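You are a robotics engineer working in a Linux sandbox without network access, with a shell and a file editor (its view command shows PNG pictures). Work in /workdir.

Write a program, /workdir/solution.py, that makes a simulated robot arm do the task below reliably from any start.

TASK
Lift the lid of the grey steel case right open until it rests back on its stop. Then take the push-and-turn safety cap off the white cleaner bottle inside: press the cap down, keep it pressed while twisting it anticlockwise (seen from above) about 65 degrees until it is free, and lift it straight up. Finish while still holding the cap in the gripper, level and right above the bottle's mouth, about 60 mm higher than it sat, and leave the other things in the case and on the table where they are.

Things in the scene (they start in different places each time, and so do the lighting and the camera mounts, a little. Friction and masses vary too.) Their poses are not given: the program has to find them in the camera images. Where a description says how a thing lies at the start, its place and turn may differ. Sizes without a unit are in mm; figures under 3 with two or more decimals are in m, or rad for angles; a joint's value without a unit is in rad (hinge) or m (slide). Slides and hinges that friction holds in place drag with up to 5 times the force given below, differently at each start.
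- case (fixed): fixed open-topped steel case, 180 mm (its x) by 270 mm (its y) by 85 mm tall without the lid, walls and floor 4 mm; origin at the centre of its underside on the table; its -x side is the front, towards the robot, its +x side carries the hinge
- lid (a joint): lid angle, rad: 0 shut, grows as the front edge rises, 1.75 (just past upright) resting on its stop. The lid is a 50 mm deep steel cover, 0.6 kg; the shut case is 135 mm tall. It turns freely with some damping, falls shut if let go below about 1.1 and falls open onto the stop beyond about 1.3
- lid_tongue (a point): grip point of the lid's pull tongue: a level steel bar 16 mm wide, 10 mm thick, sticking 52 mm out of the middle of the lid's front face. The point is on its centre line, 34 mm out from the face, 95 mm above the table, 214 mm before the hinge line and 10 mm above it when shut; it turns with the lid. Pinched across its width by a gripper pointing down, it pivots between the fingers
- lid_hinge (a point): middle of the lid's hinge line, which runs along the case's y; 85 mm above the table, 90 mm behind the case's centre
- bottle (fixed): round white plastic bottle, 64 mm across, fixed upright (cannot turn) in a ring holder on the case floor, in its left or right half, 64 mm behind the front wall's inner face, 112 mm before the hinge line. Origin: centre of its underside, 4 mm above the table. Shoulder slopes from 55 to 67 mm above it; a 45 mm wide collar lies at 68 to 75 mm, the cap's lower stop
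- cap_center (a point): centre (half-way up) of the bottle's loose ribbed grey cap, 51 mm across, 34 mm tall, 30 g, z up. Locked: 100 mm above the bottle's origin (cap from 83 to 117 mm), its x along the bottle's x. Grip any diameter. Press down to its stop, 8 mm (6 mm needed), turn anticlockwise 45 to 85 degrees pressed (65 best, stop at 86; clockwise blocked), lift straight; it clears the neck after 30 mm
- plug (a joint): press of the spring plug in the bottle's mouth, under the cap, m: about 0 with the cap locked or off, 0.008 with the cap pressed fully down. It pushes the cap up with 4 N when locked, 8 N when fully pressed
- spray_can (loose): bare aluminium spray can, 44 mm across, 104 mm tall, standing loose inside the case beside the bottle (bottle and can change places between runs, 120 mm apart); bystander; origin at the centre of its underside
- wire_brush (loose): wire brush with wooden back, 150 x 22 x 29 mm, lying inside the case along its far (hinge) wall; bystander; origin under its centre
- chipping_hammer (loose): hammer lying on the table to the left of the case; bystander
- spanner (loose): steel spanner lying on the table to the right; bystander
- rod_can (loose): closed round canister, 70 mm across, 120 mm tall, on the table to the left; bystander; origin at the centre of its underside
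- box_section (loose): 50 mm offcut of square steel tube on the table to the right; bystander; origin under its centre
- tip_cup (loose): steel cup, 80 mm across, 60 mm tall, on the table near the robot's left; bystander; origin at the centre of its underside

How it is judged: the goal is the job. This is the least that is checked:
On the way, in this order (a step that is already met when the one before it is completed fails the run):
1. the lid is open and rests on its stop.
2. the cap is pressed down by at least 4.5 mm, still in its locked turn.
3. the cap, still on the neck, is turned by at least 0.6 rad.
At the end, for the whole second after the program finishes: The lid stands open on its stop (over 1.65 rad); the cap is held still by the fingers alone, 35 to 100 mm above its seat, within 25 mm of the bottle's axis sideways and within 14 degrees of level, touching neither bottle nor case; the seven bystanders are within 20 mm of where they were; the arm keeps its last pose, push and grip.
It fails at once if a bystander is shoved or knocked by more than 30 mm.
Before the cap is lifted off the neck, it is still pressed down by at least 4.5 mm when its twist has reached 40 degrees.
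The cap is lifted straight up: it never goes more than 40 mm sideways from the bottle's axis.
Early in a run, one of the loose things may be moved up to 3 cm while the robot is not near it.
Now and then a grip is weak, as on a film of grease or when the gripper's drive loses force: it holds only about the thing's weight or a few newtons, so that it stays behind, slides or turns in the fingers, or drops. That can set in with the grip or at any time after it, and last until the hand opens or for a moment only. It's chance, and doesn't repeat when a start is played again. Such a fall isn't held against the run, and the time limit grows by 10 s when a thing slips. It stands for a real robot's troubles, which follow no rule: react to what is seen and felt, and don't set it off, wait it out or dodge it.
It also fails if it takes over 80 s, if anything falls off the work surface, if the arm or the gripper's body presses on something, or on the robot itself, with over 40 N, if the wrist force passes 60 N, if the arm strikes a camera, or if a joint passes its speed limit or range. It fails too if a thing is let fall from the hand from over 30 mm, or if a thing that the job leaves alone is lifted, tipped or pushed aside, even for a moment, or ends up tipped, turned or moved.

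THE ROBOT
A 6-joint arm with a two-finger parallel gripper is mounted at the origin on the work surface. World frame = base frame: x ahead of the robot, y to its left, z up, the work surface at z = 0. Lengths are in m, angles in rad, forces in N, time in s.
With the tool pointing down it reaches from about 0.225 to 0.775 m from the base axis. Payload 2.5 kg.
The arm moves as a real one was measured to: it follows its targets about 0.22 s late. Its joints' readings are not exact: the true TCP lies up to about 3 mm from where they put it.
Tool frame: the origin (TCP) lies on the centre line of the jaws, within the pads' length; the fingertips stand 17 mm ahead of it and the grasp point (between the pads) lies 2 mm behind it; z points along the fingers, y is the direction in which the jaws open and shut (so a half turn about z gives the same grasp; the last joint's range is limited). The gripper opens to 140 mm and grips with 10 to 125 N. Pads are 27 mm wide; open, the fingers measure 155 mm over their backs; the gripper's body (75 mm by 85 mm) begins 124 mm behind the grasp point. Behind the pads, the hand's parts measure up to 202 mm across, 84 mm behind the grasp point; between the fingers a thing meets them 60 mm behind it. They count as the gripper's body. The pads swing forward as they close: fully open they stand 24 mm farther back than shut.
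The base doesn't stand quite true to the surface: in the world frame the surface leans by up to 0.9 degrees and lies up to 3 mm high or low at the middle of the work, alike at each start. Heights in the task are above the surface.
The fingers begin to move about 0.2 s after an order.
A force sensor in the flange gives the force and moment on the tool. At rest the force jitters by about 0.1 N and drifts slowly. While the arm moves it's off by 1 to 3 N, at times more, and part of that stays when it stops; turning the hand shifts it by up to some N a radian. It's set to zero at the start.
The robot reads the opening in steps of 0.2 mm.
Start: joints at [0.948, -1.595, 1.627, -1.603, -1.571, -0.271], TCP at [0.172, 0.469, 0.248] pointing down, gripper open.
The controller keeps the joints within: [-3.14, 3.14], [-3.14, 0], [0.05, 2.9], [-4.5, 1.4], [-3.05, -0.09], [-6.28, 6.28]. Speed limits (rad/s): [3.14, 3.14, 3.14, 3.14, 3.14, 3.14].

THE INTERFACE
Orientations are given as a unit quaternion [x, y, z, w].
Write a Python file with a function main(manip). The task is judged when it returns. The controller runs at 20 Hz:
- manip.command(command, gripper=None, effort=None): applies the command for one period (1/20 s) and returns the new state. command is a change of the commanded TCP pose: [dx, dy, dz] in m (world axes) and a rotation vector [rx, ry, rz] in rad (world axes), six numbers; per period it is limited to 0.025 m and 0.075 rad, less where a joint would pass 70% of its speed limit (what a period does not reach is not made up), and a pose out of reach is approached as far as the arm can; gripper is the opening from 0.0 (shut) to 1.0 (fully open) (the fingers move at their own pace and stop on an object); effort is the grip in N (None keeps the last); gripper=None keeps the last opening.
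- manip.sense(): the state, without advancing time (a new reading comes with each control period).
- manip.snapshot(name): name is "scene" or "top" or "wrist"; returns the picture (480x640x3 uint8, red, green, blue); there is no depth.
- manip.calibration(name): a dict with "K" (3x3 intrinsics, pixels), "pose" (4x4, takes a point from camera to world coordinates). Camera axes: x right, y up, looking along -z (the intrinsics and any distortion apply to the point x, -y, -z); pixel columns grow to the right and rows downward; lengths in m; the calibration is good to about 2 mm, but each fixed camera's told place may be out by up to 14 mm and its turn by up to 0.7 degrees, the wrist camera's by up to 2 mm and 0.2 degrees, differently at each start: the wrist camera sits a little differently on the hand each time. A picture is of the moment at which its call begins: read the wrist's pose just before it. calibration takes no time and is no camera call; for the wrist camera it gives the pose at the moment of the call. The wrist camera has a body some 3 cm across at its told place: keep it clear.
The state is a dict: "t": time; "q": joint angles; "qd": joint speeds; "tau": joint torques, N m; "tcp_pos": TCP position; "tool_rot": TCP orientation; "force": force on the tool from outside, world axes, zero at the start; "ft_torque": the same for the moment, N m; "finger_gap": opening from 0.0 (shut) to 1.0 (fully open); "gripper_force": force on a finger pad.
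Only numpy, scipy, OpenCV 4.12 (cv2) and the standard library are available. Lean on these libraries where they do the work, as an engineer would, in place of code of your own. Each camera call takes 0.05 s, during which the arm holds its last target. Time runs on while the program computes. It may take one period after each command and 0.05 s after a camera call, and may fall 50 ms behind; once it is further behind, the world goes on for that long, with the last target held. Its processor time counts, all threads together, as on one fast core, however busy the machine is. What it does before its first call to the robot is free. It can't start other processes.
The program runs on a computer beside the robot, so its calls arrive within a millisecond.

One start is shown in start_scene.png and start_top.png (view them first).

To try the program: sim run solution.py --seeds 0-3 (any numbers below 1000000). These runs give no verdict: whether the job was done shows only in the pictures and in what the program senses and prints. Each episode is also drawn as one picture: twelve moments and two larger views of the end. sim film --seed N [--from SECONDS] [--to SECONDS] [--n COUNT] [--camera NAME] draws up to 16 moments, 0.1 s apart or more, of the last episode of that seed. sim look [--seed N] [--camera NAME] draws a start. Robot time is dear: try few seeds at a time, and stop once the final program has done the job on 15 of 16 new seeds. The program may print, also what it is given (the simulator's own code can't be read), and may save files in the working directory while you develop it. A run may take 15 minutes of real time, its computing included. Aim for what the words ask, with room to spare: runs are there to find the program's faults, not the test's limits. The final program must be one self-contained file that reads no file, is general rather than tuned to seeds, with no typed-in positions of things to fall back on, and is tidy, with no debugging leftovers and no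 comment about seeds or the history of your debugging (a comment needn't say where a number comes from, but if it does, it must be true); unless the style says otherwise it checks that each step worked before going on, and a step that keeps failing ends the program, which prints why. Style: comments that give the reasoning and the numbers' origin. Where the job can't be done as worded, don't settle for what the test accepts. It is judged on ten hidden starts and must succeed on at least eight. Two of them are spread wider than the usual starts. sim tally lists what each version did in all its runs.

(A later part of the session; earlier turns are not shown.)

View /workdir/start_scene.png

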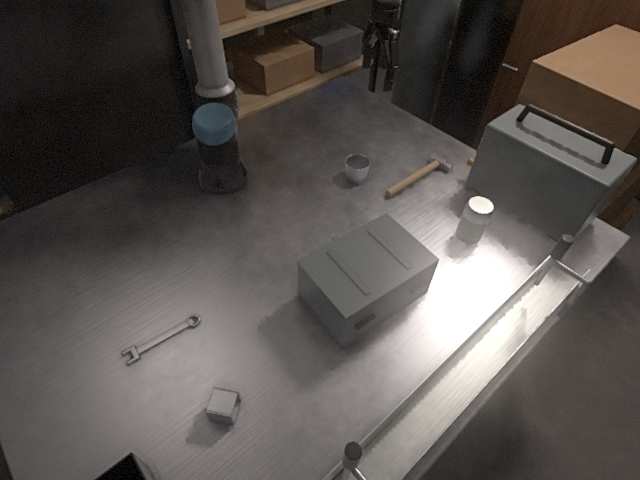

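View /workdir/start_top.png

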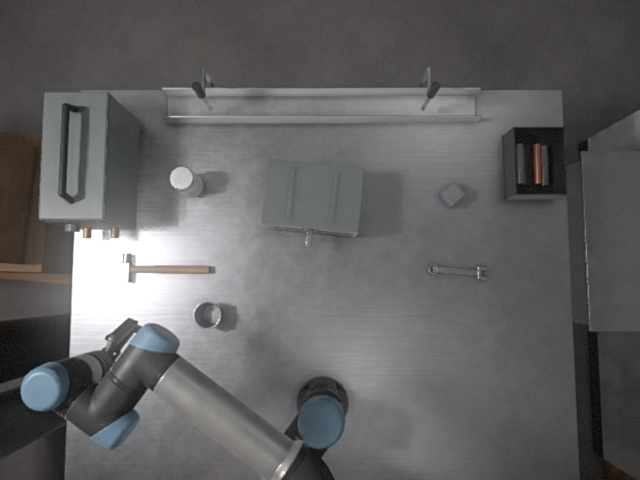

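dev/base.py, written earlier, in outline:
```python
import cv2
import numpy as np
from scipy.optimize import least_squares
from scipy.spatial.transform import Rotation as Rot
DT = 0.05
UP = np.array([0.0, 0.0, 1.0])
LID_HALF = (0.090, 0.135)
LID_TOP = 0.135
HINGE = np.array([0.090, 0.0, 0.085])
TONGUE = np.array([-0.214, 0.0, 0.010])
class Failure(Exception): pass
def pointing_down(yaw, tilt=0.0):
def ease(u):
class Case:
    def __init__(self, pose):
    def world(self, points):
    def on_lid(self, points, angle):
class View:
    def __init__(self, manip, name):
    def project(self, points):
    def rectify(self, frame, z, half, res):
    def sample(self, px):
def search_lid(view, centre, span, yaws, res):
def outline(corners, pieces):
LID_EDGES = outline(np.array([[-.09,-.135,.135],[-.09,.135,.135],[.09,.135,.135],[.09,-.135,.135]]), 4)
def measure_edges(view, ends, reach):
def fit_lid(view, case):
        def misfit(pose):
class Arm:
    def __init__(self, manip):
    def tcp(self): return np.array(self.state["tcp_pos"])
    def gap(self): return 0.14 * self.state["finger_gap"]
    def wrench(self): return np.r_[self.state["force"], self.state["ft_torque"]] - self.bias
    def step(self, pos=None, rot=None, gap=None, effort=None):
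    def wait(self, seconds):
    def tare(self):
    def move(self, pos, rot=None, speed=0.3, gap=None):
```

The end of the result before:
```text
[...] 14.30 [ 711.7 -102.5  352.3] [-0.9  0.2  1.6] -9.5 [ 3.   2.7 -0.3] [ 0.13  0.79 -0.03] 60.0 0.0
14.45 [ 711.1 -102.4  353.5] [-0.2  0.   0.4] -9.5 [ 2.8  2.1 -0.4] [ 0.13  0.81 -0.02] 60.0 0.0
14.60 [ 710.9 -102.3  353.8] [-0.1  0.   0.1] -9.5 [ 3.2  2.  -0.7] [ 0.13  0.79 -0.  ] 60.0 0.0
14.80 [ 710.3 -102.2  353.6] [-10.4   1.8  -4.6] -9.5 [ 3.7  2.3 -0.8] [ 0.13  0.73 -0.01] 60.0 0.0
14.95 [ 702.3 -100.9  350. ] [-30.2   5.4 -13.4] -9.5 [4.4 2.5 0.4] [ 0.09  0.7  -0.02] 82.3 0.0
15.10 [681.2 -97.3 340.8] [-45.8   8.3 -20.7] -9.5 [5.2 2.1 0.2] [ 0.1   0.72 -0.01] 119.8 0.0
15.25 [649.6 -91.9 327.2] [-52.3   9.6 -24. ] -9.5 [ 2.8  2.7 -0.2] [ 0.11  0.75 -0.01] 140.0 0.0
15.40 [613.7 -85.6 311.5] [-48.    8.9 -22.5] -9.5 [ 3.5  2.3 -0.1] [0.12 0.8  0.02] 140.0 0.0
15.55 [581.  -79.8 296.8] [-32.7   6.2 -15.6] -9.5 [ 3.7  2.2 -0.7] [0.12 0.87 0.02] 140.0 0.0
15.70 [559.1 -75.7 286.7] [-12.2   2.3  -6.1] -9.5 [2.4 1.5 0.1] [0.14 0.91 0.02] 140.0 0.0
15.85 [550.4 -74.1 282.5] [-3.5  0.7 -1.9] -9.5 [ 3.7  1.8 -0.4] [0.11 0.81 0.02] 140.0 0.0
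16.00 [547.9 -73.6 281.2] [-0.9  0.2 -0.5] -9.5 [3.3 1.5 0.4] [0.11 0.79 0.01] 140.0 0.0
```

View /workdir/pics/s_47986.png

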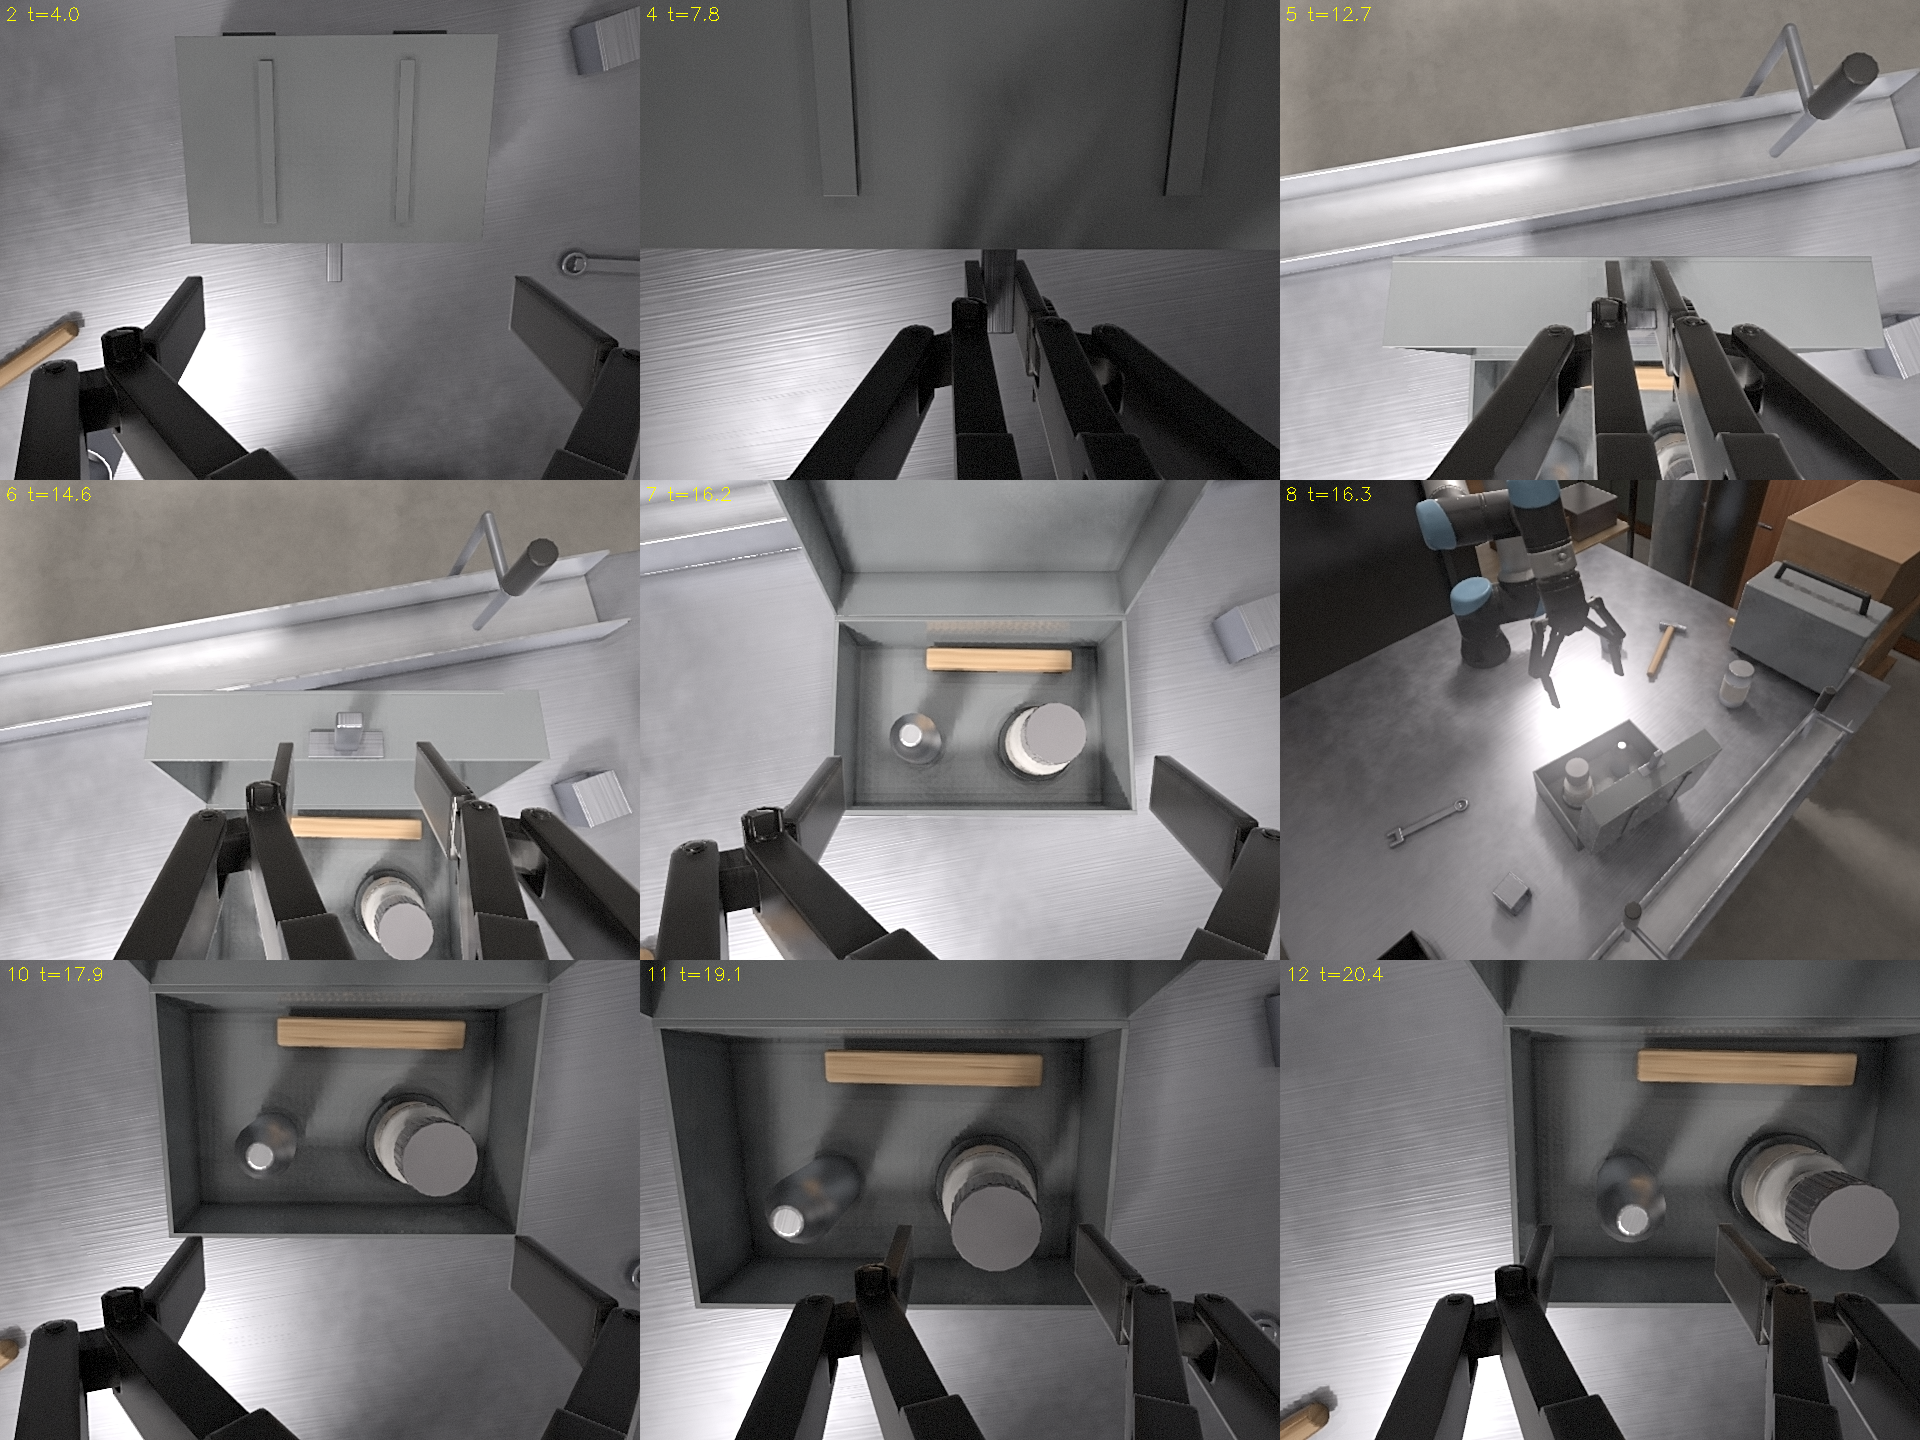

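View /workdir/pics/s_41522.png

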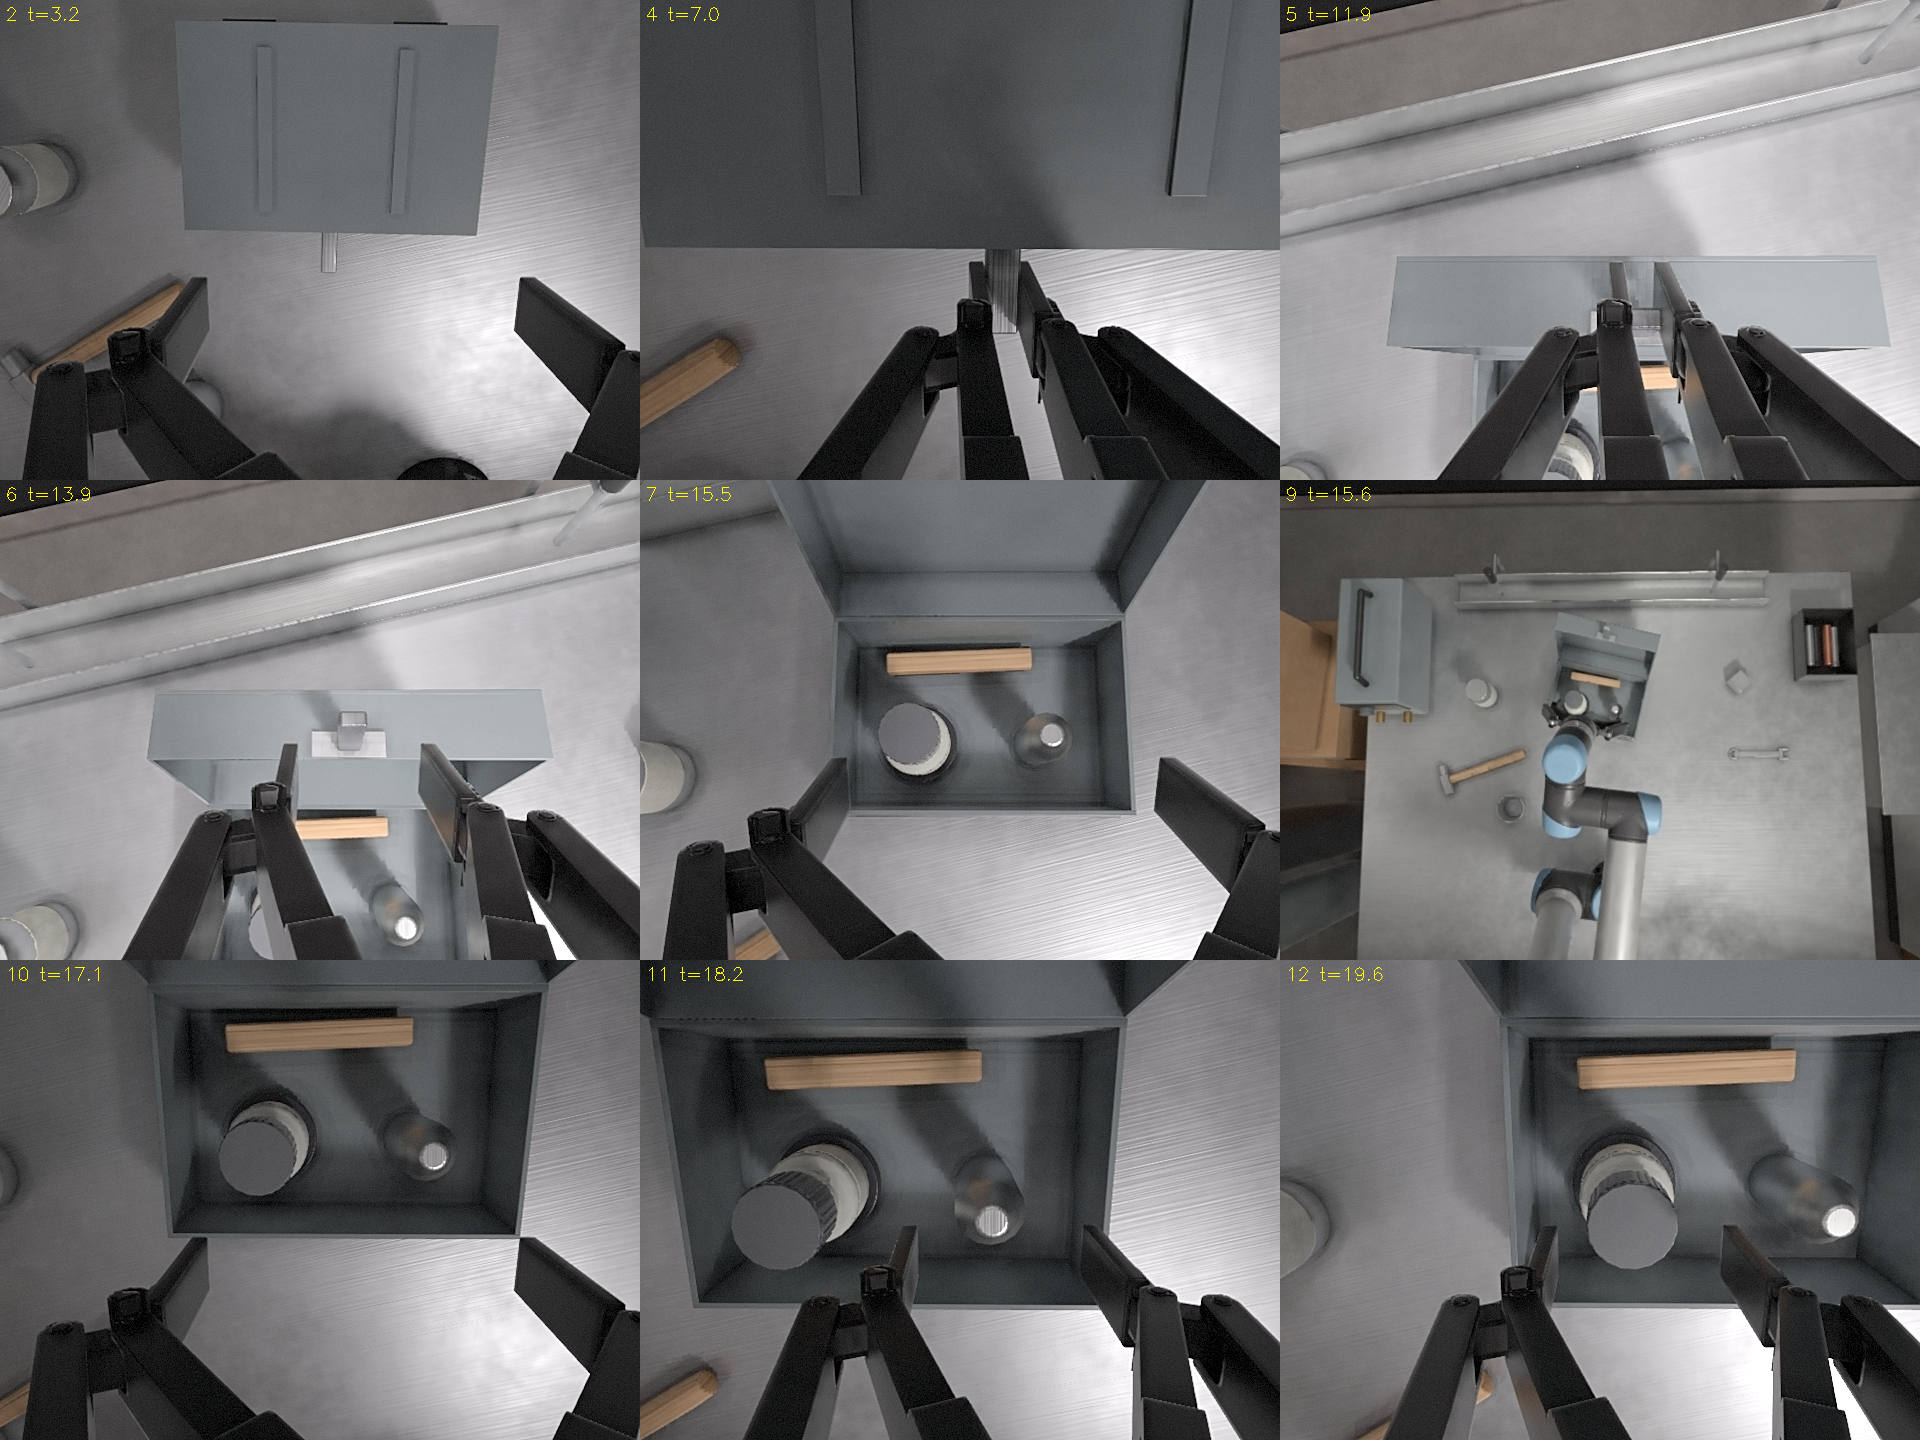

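```bash
cd /workdir; cat > dev/v2.py <<'E'
import sys,pickle,time;sys.path.insert(0,'dev')
from base import *
np.set_printoptions(precision=4,suppress=True,linewidth=150)
class Fake:
    def __init__(s,v):s.v=v
    def calibration(s,n):return s.v[2]
    def snapshot(s,n):return s.v[1]
def strength(view,edges,half=1.5,n=6):
    ends=view.project(edges);along=ends[...,1,:]-ends[...,0,:]
    normal=along[...,::-1]*[-1,1]/np.linalg.norm(along,axis=-1,keepdims=True)
    pts=ends[...,:1,:]+np.linspace(.1,.9,n)[:,None]*along[...,None,:]
    s=lambda d:view.sample((pts+d*normal[...,None,:]).reshape(len(pts),-1,2)).reshape(*pts.shape[:-1],3).mean(-2)
    st=np.abs(s(half)-s(-half)).mean(-1)
    return st/(st+.06)
a=np.linspace(0,2*np.pi,24,endpoint=False)
RING=outline(np.c_[.0255*np.cos(a),.0255*np.sin(a),0*a],1)
for f in('47986','41522'):
    V,log=pickle.load(open(f'data/run_{f}.pkl','rb'))
    case=Case({'47986':[0.6061,-0.0833,0.0006,-0.1653],'41522':[0.5397,0.0479,-0.0011,-0.2276]}[f])
    for k in(7,10,11,12):
        v=View(Fake(V[k]),'wrist');t=time.process_time()
        X,Y=np.meshgrid(np.arange(-.036,-.007,.002),np.arange(-.1,.1,.002));C=case.world(np.c_[X.ravel(),Y.ravel(),np.full(X.size,.121)])
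        sc=strength(v,C[:,None,None]+RING,2,2).mean(1)-strength(v,C[:,None,None]+RING*.75,2,2).mean(1)
        i=sc.argmax();o=sc[np.linalg.norm(C-C[i],axis=1)>.05].max();o2=sc[np.linalg.norm(C-C[i],axis=1)>.005].max();t=time.process_time()-t
        c=C[i]
        p=np.r_[c[:2],1]
        for reach in(4,2):
            mod=lambda p:np.r_[p[:2],c[2]]+RING*p[2]
            pt,n,b=measure_edges(v,v.project(mod(p)),reach)
            r=least_squares(lambda p:((v.project(mod(p)).mean(1)-pt)*n).sum(1),p,loss='cauchy',f_scale=.7,x_scale=[.001,.001,.04]);p=r.x
        print(k,X.ravel()[i].round(3),Y.ravel()[i].round(3),sc[i],o,o2,t,(np.r_[p[:2],0]-case.pose[:3])@case.axes,p[2],np.abs(r.fun).mean())
    v=View(Fake(V[7]),'wrist')
    u=np.linspace(-.015,-.115,6);RIM=np.array([[[u[i],y,0],[u[i+1],y,0]] for y in(-.135,.135) for i in range(5)])
    ths=np.arange(1.,1.85,.01)
    sc=strength(v,np.array([case.on_lid(RIM,t) for t in ths])).mean(1);print(sc.round(2),ths[sc.argmax()],strength(v,case.world(LID_EDGES)[None]).mean())
    v=View(Fake(V[2]),'wrist');print(strength(v,case.world(LID_EDGES)[None]).mean())
V,log=pickle.load(open(f'data/run_47986.pkl','rb'))
cv2.imwrite('pics/z.png',cv2.resize(V[11][1][170:330,280:440,::-1],None,fx=5,fy=5))
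E
python3 dev/v2.py
```

View /workdir/pics/z.png

```text
7 -0.022 -0.058 0.7032314 0.2595754 0.35504204 0.03196743000000013 [-0.0222 -0.058  -0.0006] 1.0517165594493683 0.8506482098317362
10 -0.022 -0.058 0.72594154 0.22817579 0.34821355 0.02740187999999999 [-0.022  -0.0602 -0.0006] 0.9714608663358726 0.22121552786873058
11 -0.022 -0.06 0.6572682 0.22736469 0.23098683 0.032532409999999956 [-0.0222 -0.0607 -0.0006] 0.9703648034416954 0.250299034084003
12 -0.022 -0.06 0.6691013 0.22516224 0.23451078 0.028781339999999878 [-0.0212 -0.0603 -0.0006] 0.973119382776505 0.2906143678803126
[0.08 0.06 0.08 0.09 0.1  0.09 0.08 0.07 0.1  0.06 0.09 0.07 0.11 0.09 0.07 0.07 0.08 0.1  0.13 0.12 0.13 0.1  0.15 0.13 0.13 0.13 0.13 0.13 0.14
 0.11 0.1  0.1  0.08 0.08 0.1  0.09 0.12 0.09 0.11 0.12 0.09 0.07 0.07 0.1  0.09 0.07 0.08 0.08 0.07 0.08 0.08 0.09 0.06 0.04 0.07 0.06 0.09 0.07
 0.08 0.09 0.09 0.13 0.13 0.15 0.17 0.19 0.17 0.16 0.17 0.22 0.24 0.25 0.27 0.32 0.4  0.52 0.51 0.53 0.56 0.65 0.7  0.69 0.71 0.68 0.66 0.56] 1.8200000000000007 0.15124762
0.6958005
7 -0.022 0.06 0.6922053 0.2582389 0.35697982 0.027114199999999977 [-0.022   0.059   0.0011] 1.0021081884502046 0.6576869008735543
10 -0.022 0.06 0.61789787 0.24610004 0.30620664 0.03272332999999983 [-0.0217  0.0603  0.0011] 0.9712498319716412 0.5349088381887938
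11 -0.022 0.058 0.5838684 0.29445997 0.37936413 0.029158670000000164 [-0.0216  0.0601  0.0011] 0.9633730043711061 0.4287514309302949
12 -0.02 0.062 0.65826774 0.24226579 0.24226579 0.032544449999999836 [-0.0209  0.061   0.0011] 0.9677895298805254 0.31022543983907297
[0.12 0.09 0.09 0.09 0.08 0.09 0.1  0.09 0.07 0.12 0.17 0.16 0.14 0.14 0.14 0.16 0.1  0.15 0.13 0.1  0.12 0.09 0.14 0.15 0.11 0.08 0.12 0.12 0.08
 0.13 0.15 0.16 0.12 0.12 0.11 0.09 0.11 0.13 0.1  0.09 0.1  0.11 0.11 0.12 0.11 0.08 0.11 0.1  0.1  0.08 0.12 0.1  0.1  0.13 0.08 0.1  0.1  0.12
 0.1  0.11 0.07 0.11 0.13 0.15 0.14 0.16 0.19 0.16 0.21 0.26 0.36 0.42 0.47 0.51 0.53 0.55 0.54 0.57 0.6  0.71 0.77 0.79 0.79 0.76 0.73 0.7 ] 1.8200000000000007 0.22707348
0.7747248
```

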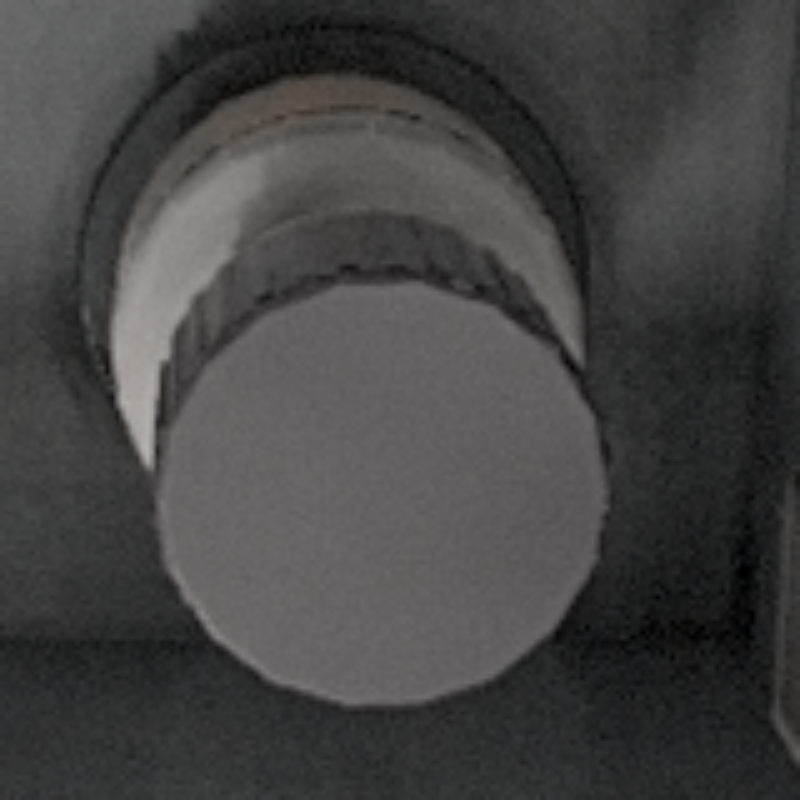

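```bash
cd /workdir; cat > solution.py <<'E'
"""Open the steel case, then take the push-and-turn cap off the bottle in it.

1. The top camera finds the shut lid roughly; the wrist camera fits its outline.
2. The hand pinches the tongue and carries it along its arc to the stop.
3. The wrist camera checks the lid's angle and finds the cap.
4. The hand grips the cap, presses, twists and lifts it.

Everything is grey on grey under changing light, so things are found by fitting
their known outlines to edges, never by colour. The arm is stiff (measured: about
6 N/mm) and pictures are good to some 2 mm only, so whenever the hand holds
something that is guided it gives way to the force it feels. Each step is checked
by touch or by sight, and is done again from a fresh look if it did not work.

Units are m, rad, N and s. Sizes come from the task's text unless marked otherwise.
"""
import cv2
import numpy as np
from scipy.optimize import least_squares
from scipy.spatial.transform import Rotation as Rot

DT = 0.05
UP = np.array([0.0, 0.0, 1.0])
TRIES = 5  # per job; about as many as the time limit has room for

# The hand.
FULL_GAP = 0.140
GRASP_BEHIND_TCP = 0.002
# Speed of giving way, per newton. With 6 N/mm the loop crosses over at 3 rad/s,
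# where the arm's 0.22 s lag costs under 40 degrees of phase: no ringing.
GIVE = 0.0005
FORCE_NOISE = 2.0  # the sensor is off by about this much while the arm moves
BUMP_FORCE = 12.0  # a free move has met something; well above the sensor's error
JAM_FORCE = 35.0  # leaves room for the arm's lag below the 60 N wrist limit

# The case, in its own frame; points on the lid are relative to the hinge.
LID_HALF = (0.090, 0.135)
LID_TOP = 0.135
HINGE = np.array([0.090, 0.0, 0.085])
TONGUE = np.array([-0.214, 0.0, 0.010])
TONGUE_WIDTH = 0.016
TONGUE_GRIP = 20.0  # ample for the lid's 3 N, light enough to let the tongue pivot
LID_STOP = 1.75
LID_RELEASE = 1.72  # just short of the stop: the lid sinks the last 6 mm by itself
# The hand leans back by this share of the lid's angle. At the stop that is 25
# degrees and brings the wrist 0.14 m nearer the base, so far cases stay in reach.
LEAN = 0.25

# The cap.
BOTTLE_X = HINGE[0] - 0.112
CAP_TOP = 0.121  # above the table, when locked
CAP_HEIGHT = 0.034
CAP_WIDTH = 0.051
CAP_FACE_RADIUS = 0.0247  # the flat top inside the ribs, measured in wrist pictures
CAP_GRIP = 60.0  # friction then carries several times the press
CAP_TRAVEL = 0.008
PRESS_FORCE = 16.0  # twice the spring's 8 N, so that the cap stays on its stop
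TWIST = np.radians(65)
TWIST_STOP = np.radians(86)
TWIST_SPEED = np.radians(30)
STOP_TORQUE = 0.8
LIFT = 0.060


class Failed(Exception):
    """A step did not work; the text says what was seen or felt."""


def ease(u):
    """Smooth 0..1 ramp; its top speed is 1.5 times the mean."""
    return u * u * (3 - 2 * u)


def pointing_down(yaw, lean=0.0):
    """Tool orientation with the camera on the `yaw` side and the wrist leaning away from it."""
    return Rot.from_euler("xyz", [np.pi, -lean, yaw])


class Case:
    """The case's pose: x, y, z of its origin, and its yaw."""

    def __init__(self, pose):
        self.pose = np.array(pose, float)
        self.yaw = self.pose[3]
        self.axes = Rot.from_euler("z", self.yaw).as_matrix()

    def world(self, points):
        return np.asarray(points) @ self.axes.T + self.pose[:3]

    def on_lid(self, points, angle):
        return self.world(HINGE + np.asarray(points) @ Rot.from_euler("y", angle).as_matrix().T)


# ------------------------------------------------------------------ seeing

def outline(corners, pieces):
    """A closed polygon as an array of edges (start, end), each side cut into pieces."""
    sides = np.linspace(corners, np.roll(corners, -1, axis=0), pieces + 1, axis=1)
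    return np.stack([sides[:, :-1], sides[:, 1:]], axis=2).reshape(-1, 2, 3)


SQUARE = np.array([[-1, -1], [-1, 1], [1, 1], [1, -1]])
LID_TOP_EDGES = outline(np.c_[SQUARE * LID_HALF, np.full(4, LID_TOP)], 4)
LID_FRONT_EDGES = outline([[-0.180, 0.135 * y, 0.025 + 0.025 * z] for y, z in SQUARE], 4)
CAP_EDGES = outline([[CAP_FACE_RADIUS * np.cos(a), CAP_FACE_RADIUS * np.sin(a), 0.0]
                     for a in np.arange(24) * np.pi / 12], 1)


class View:
    """One picture and the camera that took it."""

    def __init__(self, manip, name):
        calibration = manip.calibration(name)
        self.K, self.pose = np.array(calibration["K"]), np.array(calibration["pose"])
        # In the logarithm an edge is as strong in shadow as in light; the 10 tames dark noise.
        self.image = np.log(manip.snapshot(name).astype(np.float32) + 10)

    def project(self, points):
        c = (np.asarray(points) - self.pose[:3, 3]) @ self.pose[:3, :3]
        return c[..., :2] * [1, -1] / -c[..., 2:] * np.diag(self.K)[:2] + self.K[:2, 2]

    def rectify(self, frame, z, half, res):
        """The level plane at height z around `frame`: rows along its x, columns along its y."""
        rows, cols = (np.asarray(half) / res).astype(int)
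        pixels = np.float32((SQUARE + 1) * [cols, rows])
        plane = np.c_[(pixels[:, ::-1] - [rows, cols]) * res, np.full(4, z)]
        warp = cv2.getPerspectiveTransform(pixels, np.float32(self.project(frame.world(plane))))
        return cv2.warpPerspective(self.image, warp, (2 * cols + 1, 2 * rows + 1),
                                   flags=cv2.INTER_LINEAR | cv2.WARP_INVERSE_MAP,
                                   borderMode=cv2.BORDER_REPLICATE)

    def profiles(self, edges, across, samples):
        """Colour at pixel offsets `across` each edge, averaged along it; also the edges' normals."""
        ends = self.project(edges)
        along = ends[..., 1, :] - ends[..., 0, :]
        normal = along[..., ::-1] * [-1, 1] / np.linalg.norm(along, axis=-1, keepdims=True)
        shares = (np.arange(samples) + 0.5) / samples
        points = ends[..., :1, :] + shares[:, None] * along[..., None, :]
        grid = points[..., None, :] + np.asarray(across)[:, None] * normal[..., None, None, :]
        colours = cv2.remap(self.image, np.float32(grid.reshape(len(grid), -1, 2)), None,
                            cv2.INTER_LINEAR, borderMode=cv2.BORDER_REPLICATE)
        return colours.reshape(*grid.shape[:-1], 3).mean(axis=-3), normal

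    def edge_score(self, edges, samples):
        """0..1 for how plainly an outline shows; a step of 6 % in brightness scores one half.

        The score saturates so that one glaring edge cannot outvote several faint ones.
        """
        sides, _ = self.profiles(edges, [-2.0, 2.0], samples)
        step = np.abs(sides[..., 1, :] - sides[..., 0, :]).mean(axis=-1)
        return (step / (step + 0.06)).mean(axis=-1)

    def fit(self, model, params):
        """Move the outline model(params) onto the nearest edges of the picture.

        Returns the parameters and the share of its edges that lie within 1.5 pixels of one.
        """
        for reach in (5, 3):
            across = np.arange(-reach - 1.5, reach + 1.6, 0.5)
            profile, normal = self.profiles(model(params), across, 30)
            summed = profile[:, :-2] + profile[:, 1:-1] + profile[:, 2:]
            step = np.linalg.norm(summed[:, 4:] - summed[:, :-4], axis=2)
            shift = across[3:-3][step.argmax(axis=1)]
            found = self.project(model(params)).mean(axis=1) + shift[:, None] * normal

            def misfit(p):
                return ((self.project(model(p)).mean(axis=1) - found) * normal).sum(axis=1)

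            # The robust loss discounts edges lost to shadows or the table's brush marks.
            result = least_squares(misfit, params, loss="cauchy", f_scale=0.7, x_scale=1e-3)
            params = result.x
        return params, np.mean(np.abs(result.fun) < 1.5)


def search_shut_lid(view, centre, span, yaws, res):
    """Try the lid's rectangle at every place and yaw; the best place for each yaw, best first."""
    hx, hy = (round(half / res) for half in LID_HALF)
    run = int(0.03 / res) | 1  # gradients are averaged over 30 mm, which cancels noise
    found = []
    for yaw in yaws:
        frame = Case([*centre, 0.0, yaw])
        flat = view.rectify(frame, LID_TOP, np.add(span, LID_HALF), res)
        maps = []
        for dx, dy, short, long in ((0, 1, (run, 1), (2 * hy - run, 1)),
                                    (1, 0, (1, run), (1, 2 * hx - run))):
            slope = np.abs(cv2.blur(cv2.Sobel(flat, cv2.CV_32F, dx, dy, scale=1 / 8), short))
            slope = cv2.transform(slope, np.full((1, 3), 1 / 3))
            maps.append(cv2.blur(slope / (slope + 0.012), long))
        ex, ey = maps
        # A product, so that all four sides must show: a shadow's outline has only two.
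        score = (ex[:-2 * hx, hy:-hy] * ex[2 * hx:, hy:-hy]
                 * ey[hx:-hx, :-2 * hy] * ey[hx:-hx, 2 * hy:])
        _, best, _, (col, row) = cv2.minMaxLoc(score)
        offset = (np.array([row, col]) - np.array(score.shape) // 2) * res
        found.append((best, Case([*frame.world([*offset, 0.0]), yaw])))
    return [case for _, case in sorted(found, key=lambda f: -f[0])]


def raised_lid_angle(view, case):
    """The angle at which the lid's front face shows, or None if the lid is not raised."""
    angles = np.arange(1.0, 1.85, 0.01)  # below 1.1 the lid does not stay up
    score = view.edge_score(np.array([case.on_lid(LID_FRONT_EDGES, a) for a in angles]), 8)
    print("lid",angles[score.argmax()],score.max(),np.median(score)) #DBG
    return angles[score.argmax()] if score.max() > 0.4 else None


def search_cap(view, centres):
    """The one of `centres` that best looks like the cap's top: a sharp rim round a blank face."""
    rings = centres[:, None, None]
    score = view.edge_score(rings + CAP_EDGES, 2) - view.edge_score(rings + 0.75 * CAP_EDGES, 2)
    print("cap",centres[score.argmax()],score.max()) #DBG
    return centres[score.argmax()] if score.max() > 0.35 else None


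def grid(xs, ys, zs):
    return np.stack(np.meshgrid(xs, ys, zs), axis=-1).reshape(-1, 3)


# ------------------------------------------------------------------ moving

class Arm:
    """Keeps the commanded pose (`pos`, `rot`), since the controller takes only changes of it."""

    def __init__(self, manip):
        self.manip = manip
        self.state = manip.sense()
        self.pos, self.rot = self.tcp, self.tool_rot
        self.zero = np.zeros(6)

    @property
    def tcp(self):
        return np.array(self.state["tcp_pos"])

    @property
    def tool_rot(self):
        return Rot.from_quat(self.state["tool_rot"])

    @property
    def gap(self):
        return self.state["finger_gap"] * FULL_GAP

    @property
    def wrench(self):
        return np.r_[self.state["force"], self.state["ft_torque"]] - self.zero

    @property
    def force(self):
        return self.wrench[:3]

    def step(self, pos=None, rot=None, gap=None, effort=None):
        pos = self.pos if pos is None else pos
        rot = self.rot if rot is None else rot
        change = np.r_[pos - self.pos, (rot * self.rot.inv()).as_rotvec()]
        self.state = self.manip.command(change, None if gap is None else gap / FULL_GAP, effort)
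        self.pos, self.rot = pos, rot

    def settle(self):
        """Wait until the lagging arm has arrived, for a second at most."""
        for _ in range(20):
            self.step()
            if np.abs(self.state["qd"]).max() < 0.004:
                break

    def tare(self):
        """Zero the force sensor, which keeps an offset from every move."""
        readings = []
        for _ in range(4):
            self.step()
            readings.append(self.wrench)
        self.zero = self.zero + np.mean(readings, axis=0)

    def look(self):
        self.settle()
        return View(self.manip, "wrist")

    def move(self, pos, rot=None, speed=0.35, gap=None, guarded=False):
        """Straight move. Its speeds stay within the controller's, so no command is cut short."""
        start, start_rot, start_force = self.pos, self.rot, self.force
        turn = np.zeros(3) if rot is None else (rot * start_rot.inv()).as_rotvec()
        seconds = 1.5 * max(np.linalg.norm(pos - start) / speed, np.linalg.norm(turn) / 1.0, 0.3)
        for u in ease(np.linspace(0, 1, int(seconds / DT) + 2)[1:]):
            self.step(start + u * (pos - start), Rot.from_rotvec(u * turn) * start_rot, gap)
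            if guarded and np.linalg.norm(self.force - start_force) > BUMP_FORCE:
                self.halt()
                raise Failed("the hand bumped into something on its way in")

    def halt(self):
        """Take the target back to where the arm really is, which drops any load."""
        pos, rot = self.tcp, self.tool_rot
        back = (rot * self.rot.inv()).as_rotvec()
        steps = int(max(np.linalg.norm(pos - self.pos) / 0.02, np.linalg.norm(back) / 0.06)) + 1
        for left in range(steps, 0, -1):
            self.step(self.pos + (pos - self.pos) / left, Rot.from_rotvec(back / steps) * self.rot)

    def give(self, axes):
        """How far to give way in this period along each of `axes` (rows)."""
        if np.linalg.norm(self.force) > JAM_FORCE:
            force = np.linalg.norm(self.force)
            self.halt()
            raise Failed(f"the hand is jammed ({force:.0f} N)")
        push = axes @ self.force
        return GIVE * DT * (push - np.clip(push, -FORCE_NOISE, FORCE_NOISE))

    def give_sideways(self):
        return np.r_[self.give(np.eye(3)[:2]), 0.0]

    def grip(self, width, effort):
        """Close slowly and give way, so the hand centres itself on a thing that cannot move."""
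        self.settle()
        self.tare()
        gaps = np.r_[np.arange(self.gap, width - 0.008, -0.002), np.zeros(12)]
        for gap in gaps:
            self.step(self.pos + self.give_sideways(), gap=gap, effort=effort)
        if abs(self.gap - width) > 0.005:
            raise Failed(f"the fingers closed to {self.gap * 1e3:.0f} mm, not {width * 1e3:.0f} mm")

    def let_go(self, gap, back):
        """Open the fingers, then draw the hand back along them."""
        for _ in range(10):
            self.step(gap=gap)
        self.move(self.pos - self.rot.apply([0.0, 0.0, back]), speed=0.2)


# ------------------------------------------------------------------ the lid

def locate_case(arm):
    """Pose of the shut case, to a millimetre or two."""
    # Searched: all of the table that the hand can work on, and any turn that
    # leaves the case's front towards the robot.
    guesses = search_shut_lid(View(arm.manip, "top"), (0.55, 0.0), (0.22, 0.30),
                              np.radians(np.arange(-44, 45, 2)), 0.003)
    for _ in range(3):
        guess = guesses[0]
        # From here the whole lid shows above the fingers in the wrist picture.
        arm.move(guess.world([-0.05, 0.0, 0.36]), pointing_down(guess.yaw), gap=FULL_GAP)
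        view = arm.look()
        # The top camera's mounting can put its guess some 30 mm out.
        case = search_shut_lid(view, guess.pose[:2], (0.05, 0.05),
                               guess.yaw + np.radians(np.arange(-4.2, 4.3, 0.7)), 0.0015)[0]
        pose, agreement = view.fit(lambda p: Case(p).world(LID_TOP_EDGES), case.pose)
        print("case",pose,agreement) #DBG
        if agreement > 0.65 and abs(pose[2]) < 0.012:
            return Case(pose)
        guesses = [g for g in guesses if np.linalg.norm(g.pose[:2] - guess.pose[:2]) > 0.03] or guesses
    raise Failed("the wrist camera could not confirm the case's outline")


def swing_lid(arm, case, start):
    """Pinch the tongue at lid angle `start` and carry it to the stop."""
    def hand_at(angle, outward=0.0, sideways=0.0):
        rot = pointing_down(case.yaw, LEAN * angle)
        point = case.on_lid(TONGUE + [-outward, sideways, 0.0], angle)
        return point + rot.apply([0.0, 0.0, GRASP_BEHIND_TCP]), rot

    pos, rot = hand_at(start)
    arm.move(pos - rot.apply([0.0, 0.0, 0.07]), rot, gap=TONGUE_WIDTH + 0.028)
    arm.move(pos, speed=0.12, guarded=True)
    arm.grip(TONGUE_WIDTH, TONGUE_GRIP)

    # The tongue does not pivot exactly about the grip point, and the case's pose is
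    # not exact: the arc's radius and its place along the hinge follow the force.
    offset = np.array([0.0, (arm.pos - pos) @ case.axes[:, 1]])
    steps = int(max(1.5, 2.8 * (LID_RELEASE - start)) / DT)  # 0.12 m/s at the fastest
    for angle in start + (LID_RELEASE - start) * ease(np.linspace(0, 1, steps)):
        radial = arm.tcp - case.world(HINGE)
        offset += arm.give(np.array([radial / np.linalg.norm(radial), case.axes[:, 1]]))
        arm.step(*hand_at(angle, *offset))
        if arm.gap < TONGUE_WIDTH / 2:
            raise Failed("the tongue slipped out of the fingers")
    arm.settle()
    print("swing",offset,arm.force) #DBG


def open_lid(arm, case):
    """Open the lid onto its stop; returns a picture of the open case."""
    angle = 0.0
    for _ in range(TRIES):
        trouble = "the lid is not on its stop"
        try:
            swing_lid(arm, case, angle)
        except Failed as failure:
            trouble = str(failure)
        arm.let_go(0.06, 0.06)
        # Outside the lid's sweep, with both the raised lid and the case's inside in view.
        arm.move(case.world([-0.03, 0.0, 0.35]), pointing_down(case.yaw, LEAN * LID_RELEASE),
                 gap=FULL_GAP)
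        view = arm.look()
        angle = raised_lid_angle(view, case) or 0.0
        if angle > LID_STOP - 0.06:
            return view
        print(f"Lid at {angle:.2f} rad: {trouble}.")
    raise Failed(f"the lid would not open in {TRIES} tries: {trouble}")


# ------------------------------------------------------------------ the cap

class CapJob:
    """Takes the cap off, remembering between tries how far it has been turned."""

    def __init__(self, arm, case, view):
        self.arm, self.case = arm, case
        self.turned = 0.0
        # The bottle may stand anywhere across the case; the can's top is no such disc.
        self.seat = search_cap(view, case.world(grid(
            BOTTLE_X + np.arange(-0.012, 0.013, 0.002), np.arange(-0.1, 0.1, 0.002), CAP_TOP)))
        if self.seat is None:
            raise Failed("no cap is to be seen in the open case")
        # The twist is shared about the case's x, so the hand's wide side stays off the lid.
        self.start_rot = pointing_down(case.yaw - TWIST / 2)

    def run(self):
        for _ in range(TRIES):
            top = self.locate()
            try:
                self.take_hold(top)
                if self.turned < TWIST:
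                    self.press()
                    self.twist()
                self.lift()
                return
            except Failed as failure:
                trouble = str(failure)
                print(f"Cap: {trouble}.")
            self.arm.let_go(CAP_WIDTH + 0.026, 0.0)
        raise Failed(f"the cap would not come off in {TRIES} tries: {trouble}")

    def locate(self):
        """Centre of the cap's top, seen from just above it with the hand turned as it will grip."""
        arm = self.arm
        arm.move(self.seat + 0.045 * UP, self.start_rot, speed=0.25, gap=CAP_WIDTH + 0.026)
        view = arm.look()
        near = np.arange(-0.006, 0.0061, 0.001)
        top = search_cap(view, self.seat + grid(near, near, 0.0))
        if top is None:
            raise Failed("the cap is not on the bottle")
        xy, agreement = view.fit(lambda p: CAP_EDGES + [*p, top[2]], top[:2])
        print("fit",xy,agreement) #DBG
        return np.r_[xy, top[2]]

    def take_hold(self, top):
        arm = self.arm
        arm.move(top - (CAP_HEIGHT / 2 + GRASP_BEHIND_TCP) * UP, speed=0.1, guarded=True)
        arm.grip(CAP_WIDTH, CAP_GRIP)
        self.grip_height = arm.tcp[2]
        arm.look() #DBG

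    def keep_pressing(self):
        """This period's move: towards the press force downwards, towards no force sideways."""
        return self.arm.give_sideways() + GIVE * DT * (self.arm.force[2] - PRESS_FORCE) * UP

    def press(self):
        """Push the cap down until its stop is felt, and check that it went its whole way."""
        arm = self.arm
        for _ in range(round(4.0 / DT)):
            # While only the spring is felt, go faster than the force loop alone would.
            hurry = 0.004 * DT * UP if arm.force[2] < 9.0 else 0.0
            arm.step(arm.pos + self.keep_pressing() - hurry)
            depth = self.grip_height - arm.tcp[2]
            if depth > CAP_TRAVEL + 0.003:
                arm.halt()
                raise Failed("the fingers slid down the cap instead of pressing it")
            if arm.force[2] > PRESS_FORCE - 2.0 and depth > CAP_TRAVEL - 0.002:
                print("press",depth,arm.force) #DBG
                return
        raise Failed(f"the cap went down only {depth * 1e3:.1f} mm")

    def twist(self):
        """Turn the pressed cap the rest of its way."""
        arm = self.arm
        start, height, before = arm.rot, arm.tcp[2], self.turned
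        torque = arm.wrench[5]

        def turn_to(goal):
            """Returns False if the end stop is met first."""
            now = (arm.rot * start.inv()).as_rotvec()[2]
            ramp = np.linspace(now, goal, int(abs(goal - now) / (TWIST_SPEED * DT)) + 2)
            for angle in np.r_[ramp, np.full(7, goal)]:  # the tail lets the arm catch up
                arm.step(arm.pos + self.keep_pressing(), Rot.from_rotvec(angle * UP) * start)
                # A grip too weak to turn the cap cannot press it either, so a slip shows
                # at once: the push fades and the hand sinks.
                if arm.force[2] < PRESS_FORCE - 6.0 or arm.tcp[2] < height - 0.0015:
                    arm.halt()
                    raise Failed("the cap slid in the fingers while being turned")
                self.turned = before + (arm.tool_rot * start.inv()).as_rotvec()[2]
                if goal > now and torque - arm.wrench[5] > STOP_TORQUE:
                    return False
            return True

        if not turn_to(TWIST - before):
            # At its stop the cap is past the opening: come back to the opening's middle.
            reached = self.turned - before
            before = TWIST_STOP - reached
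            turn_to(TWIST - before)
        self.turned = TWIST

    def lift(self):
        arm = self.arm
        goal = self.grip_height + LIFT
        while arm.pos[2] < goal:
            # Slowly where the lugs would catch if the cap were not free.
            speed = 0.015 if arm.pos[2] < self.grip_height + 0.008 else 0.04
            arm.step(arm.pos + arm.give_sideways() + speed * DT * UP)
            if arm.force[2] < -8.0:
                arm.halt()
                self.turned = 0.0
                raise Failed("the cap is still locked")
            if arm.gap < CAP_WIDTH - 0.006:
                raise Failed("the cap slipped out of the fingers")
        arm.look() #DBG


def main(manip):
    arm = Arm(manip)
    try:
        case = locate_case(arm)
        view = open_lid(arm, case)
        CapJob(arm, case, view).run()
    except Failed as failure:
        print(f"Giving up: {failure}.")
    else:
        print("The lid is open and the cap is held above the bottle.")
E
cat solution.py dev/rec.py > dev/t.py; sim run dev/t.py --seeds 12-13
```

```text
seed 12: ran (27.7 s)
  peaks (forces smoothed over 0.04 s; joint_speed as a share of its limit): {'wrist_N': 26.45, 'joint_speed': 0.33}
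  printed:
    case [ 0.6084  0.1019  0.0003 -0.1579] 0.75
    swing [0.0066 0.0002] [0.6894 1.4909 3.3775]
    lid 1.7500000000000007 0.6426517 0.30430514
    cap [0.5769 0.0441 0.1213] 0.6709308
    cap [0.5779 0.0441 0.1213] 0.5420483
    fit [0.5777 0.045 ] 0.9166666666666666
    press 0.007976230677659013 [-4.6341  0.5442 14.5292]
    The lid is open and the cap is held above the bottle.
    data/run_02119.pkl
seed 13: ran (27.95 s)
  peaks (forces smoothed over 0.04 s; joint_speed as a share of its limit): {'wrist_N': 26.92, 'joint_speed': 0.34}
  printed:
    case [ 0.6248  0.0553  0.0009 -0.1114] 1.0
    swing [0.0071 0.0021] [-2.7124  0.0242  4.4131]
    lid 1.7400000000000007 0.69224 0.22699037
    cap [ 0.5962 -0.0019  0.1219] 0.6680125
    cap [ 0.5952 -0.0009  0.1219] 0.59313095
    fit [ 0.5959 -0.0016] 0.6666666666666666
    press 0.008034857030749368 [-3.77    0.8301 15.9458]
    The lid is open and the cap is held above the bottle.
    data/run_74360.pkl
seed 12 drawn, picture: /workdir/pics/film_7_12.png
seed 13 drawn, picture: /workdir/pics/film_7_13.png
2 run
```

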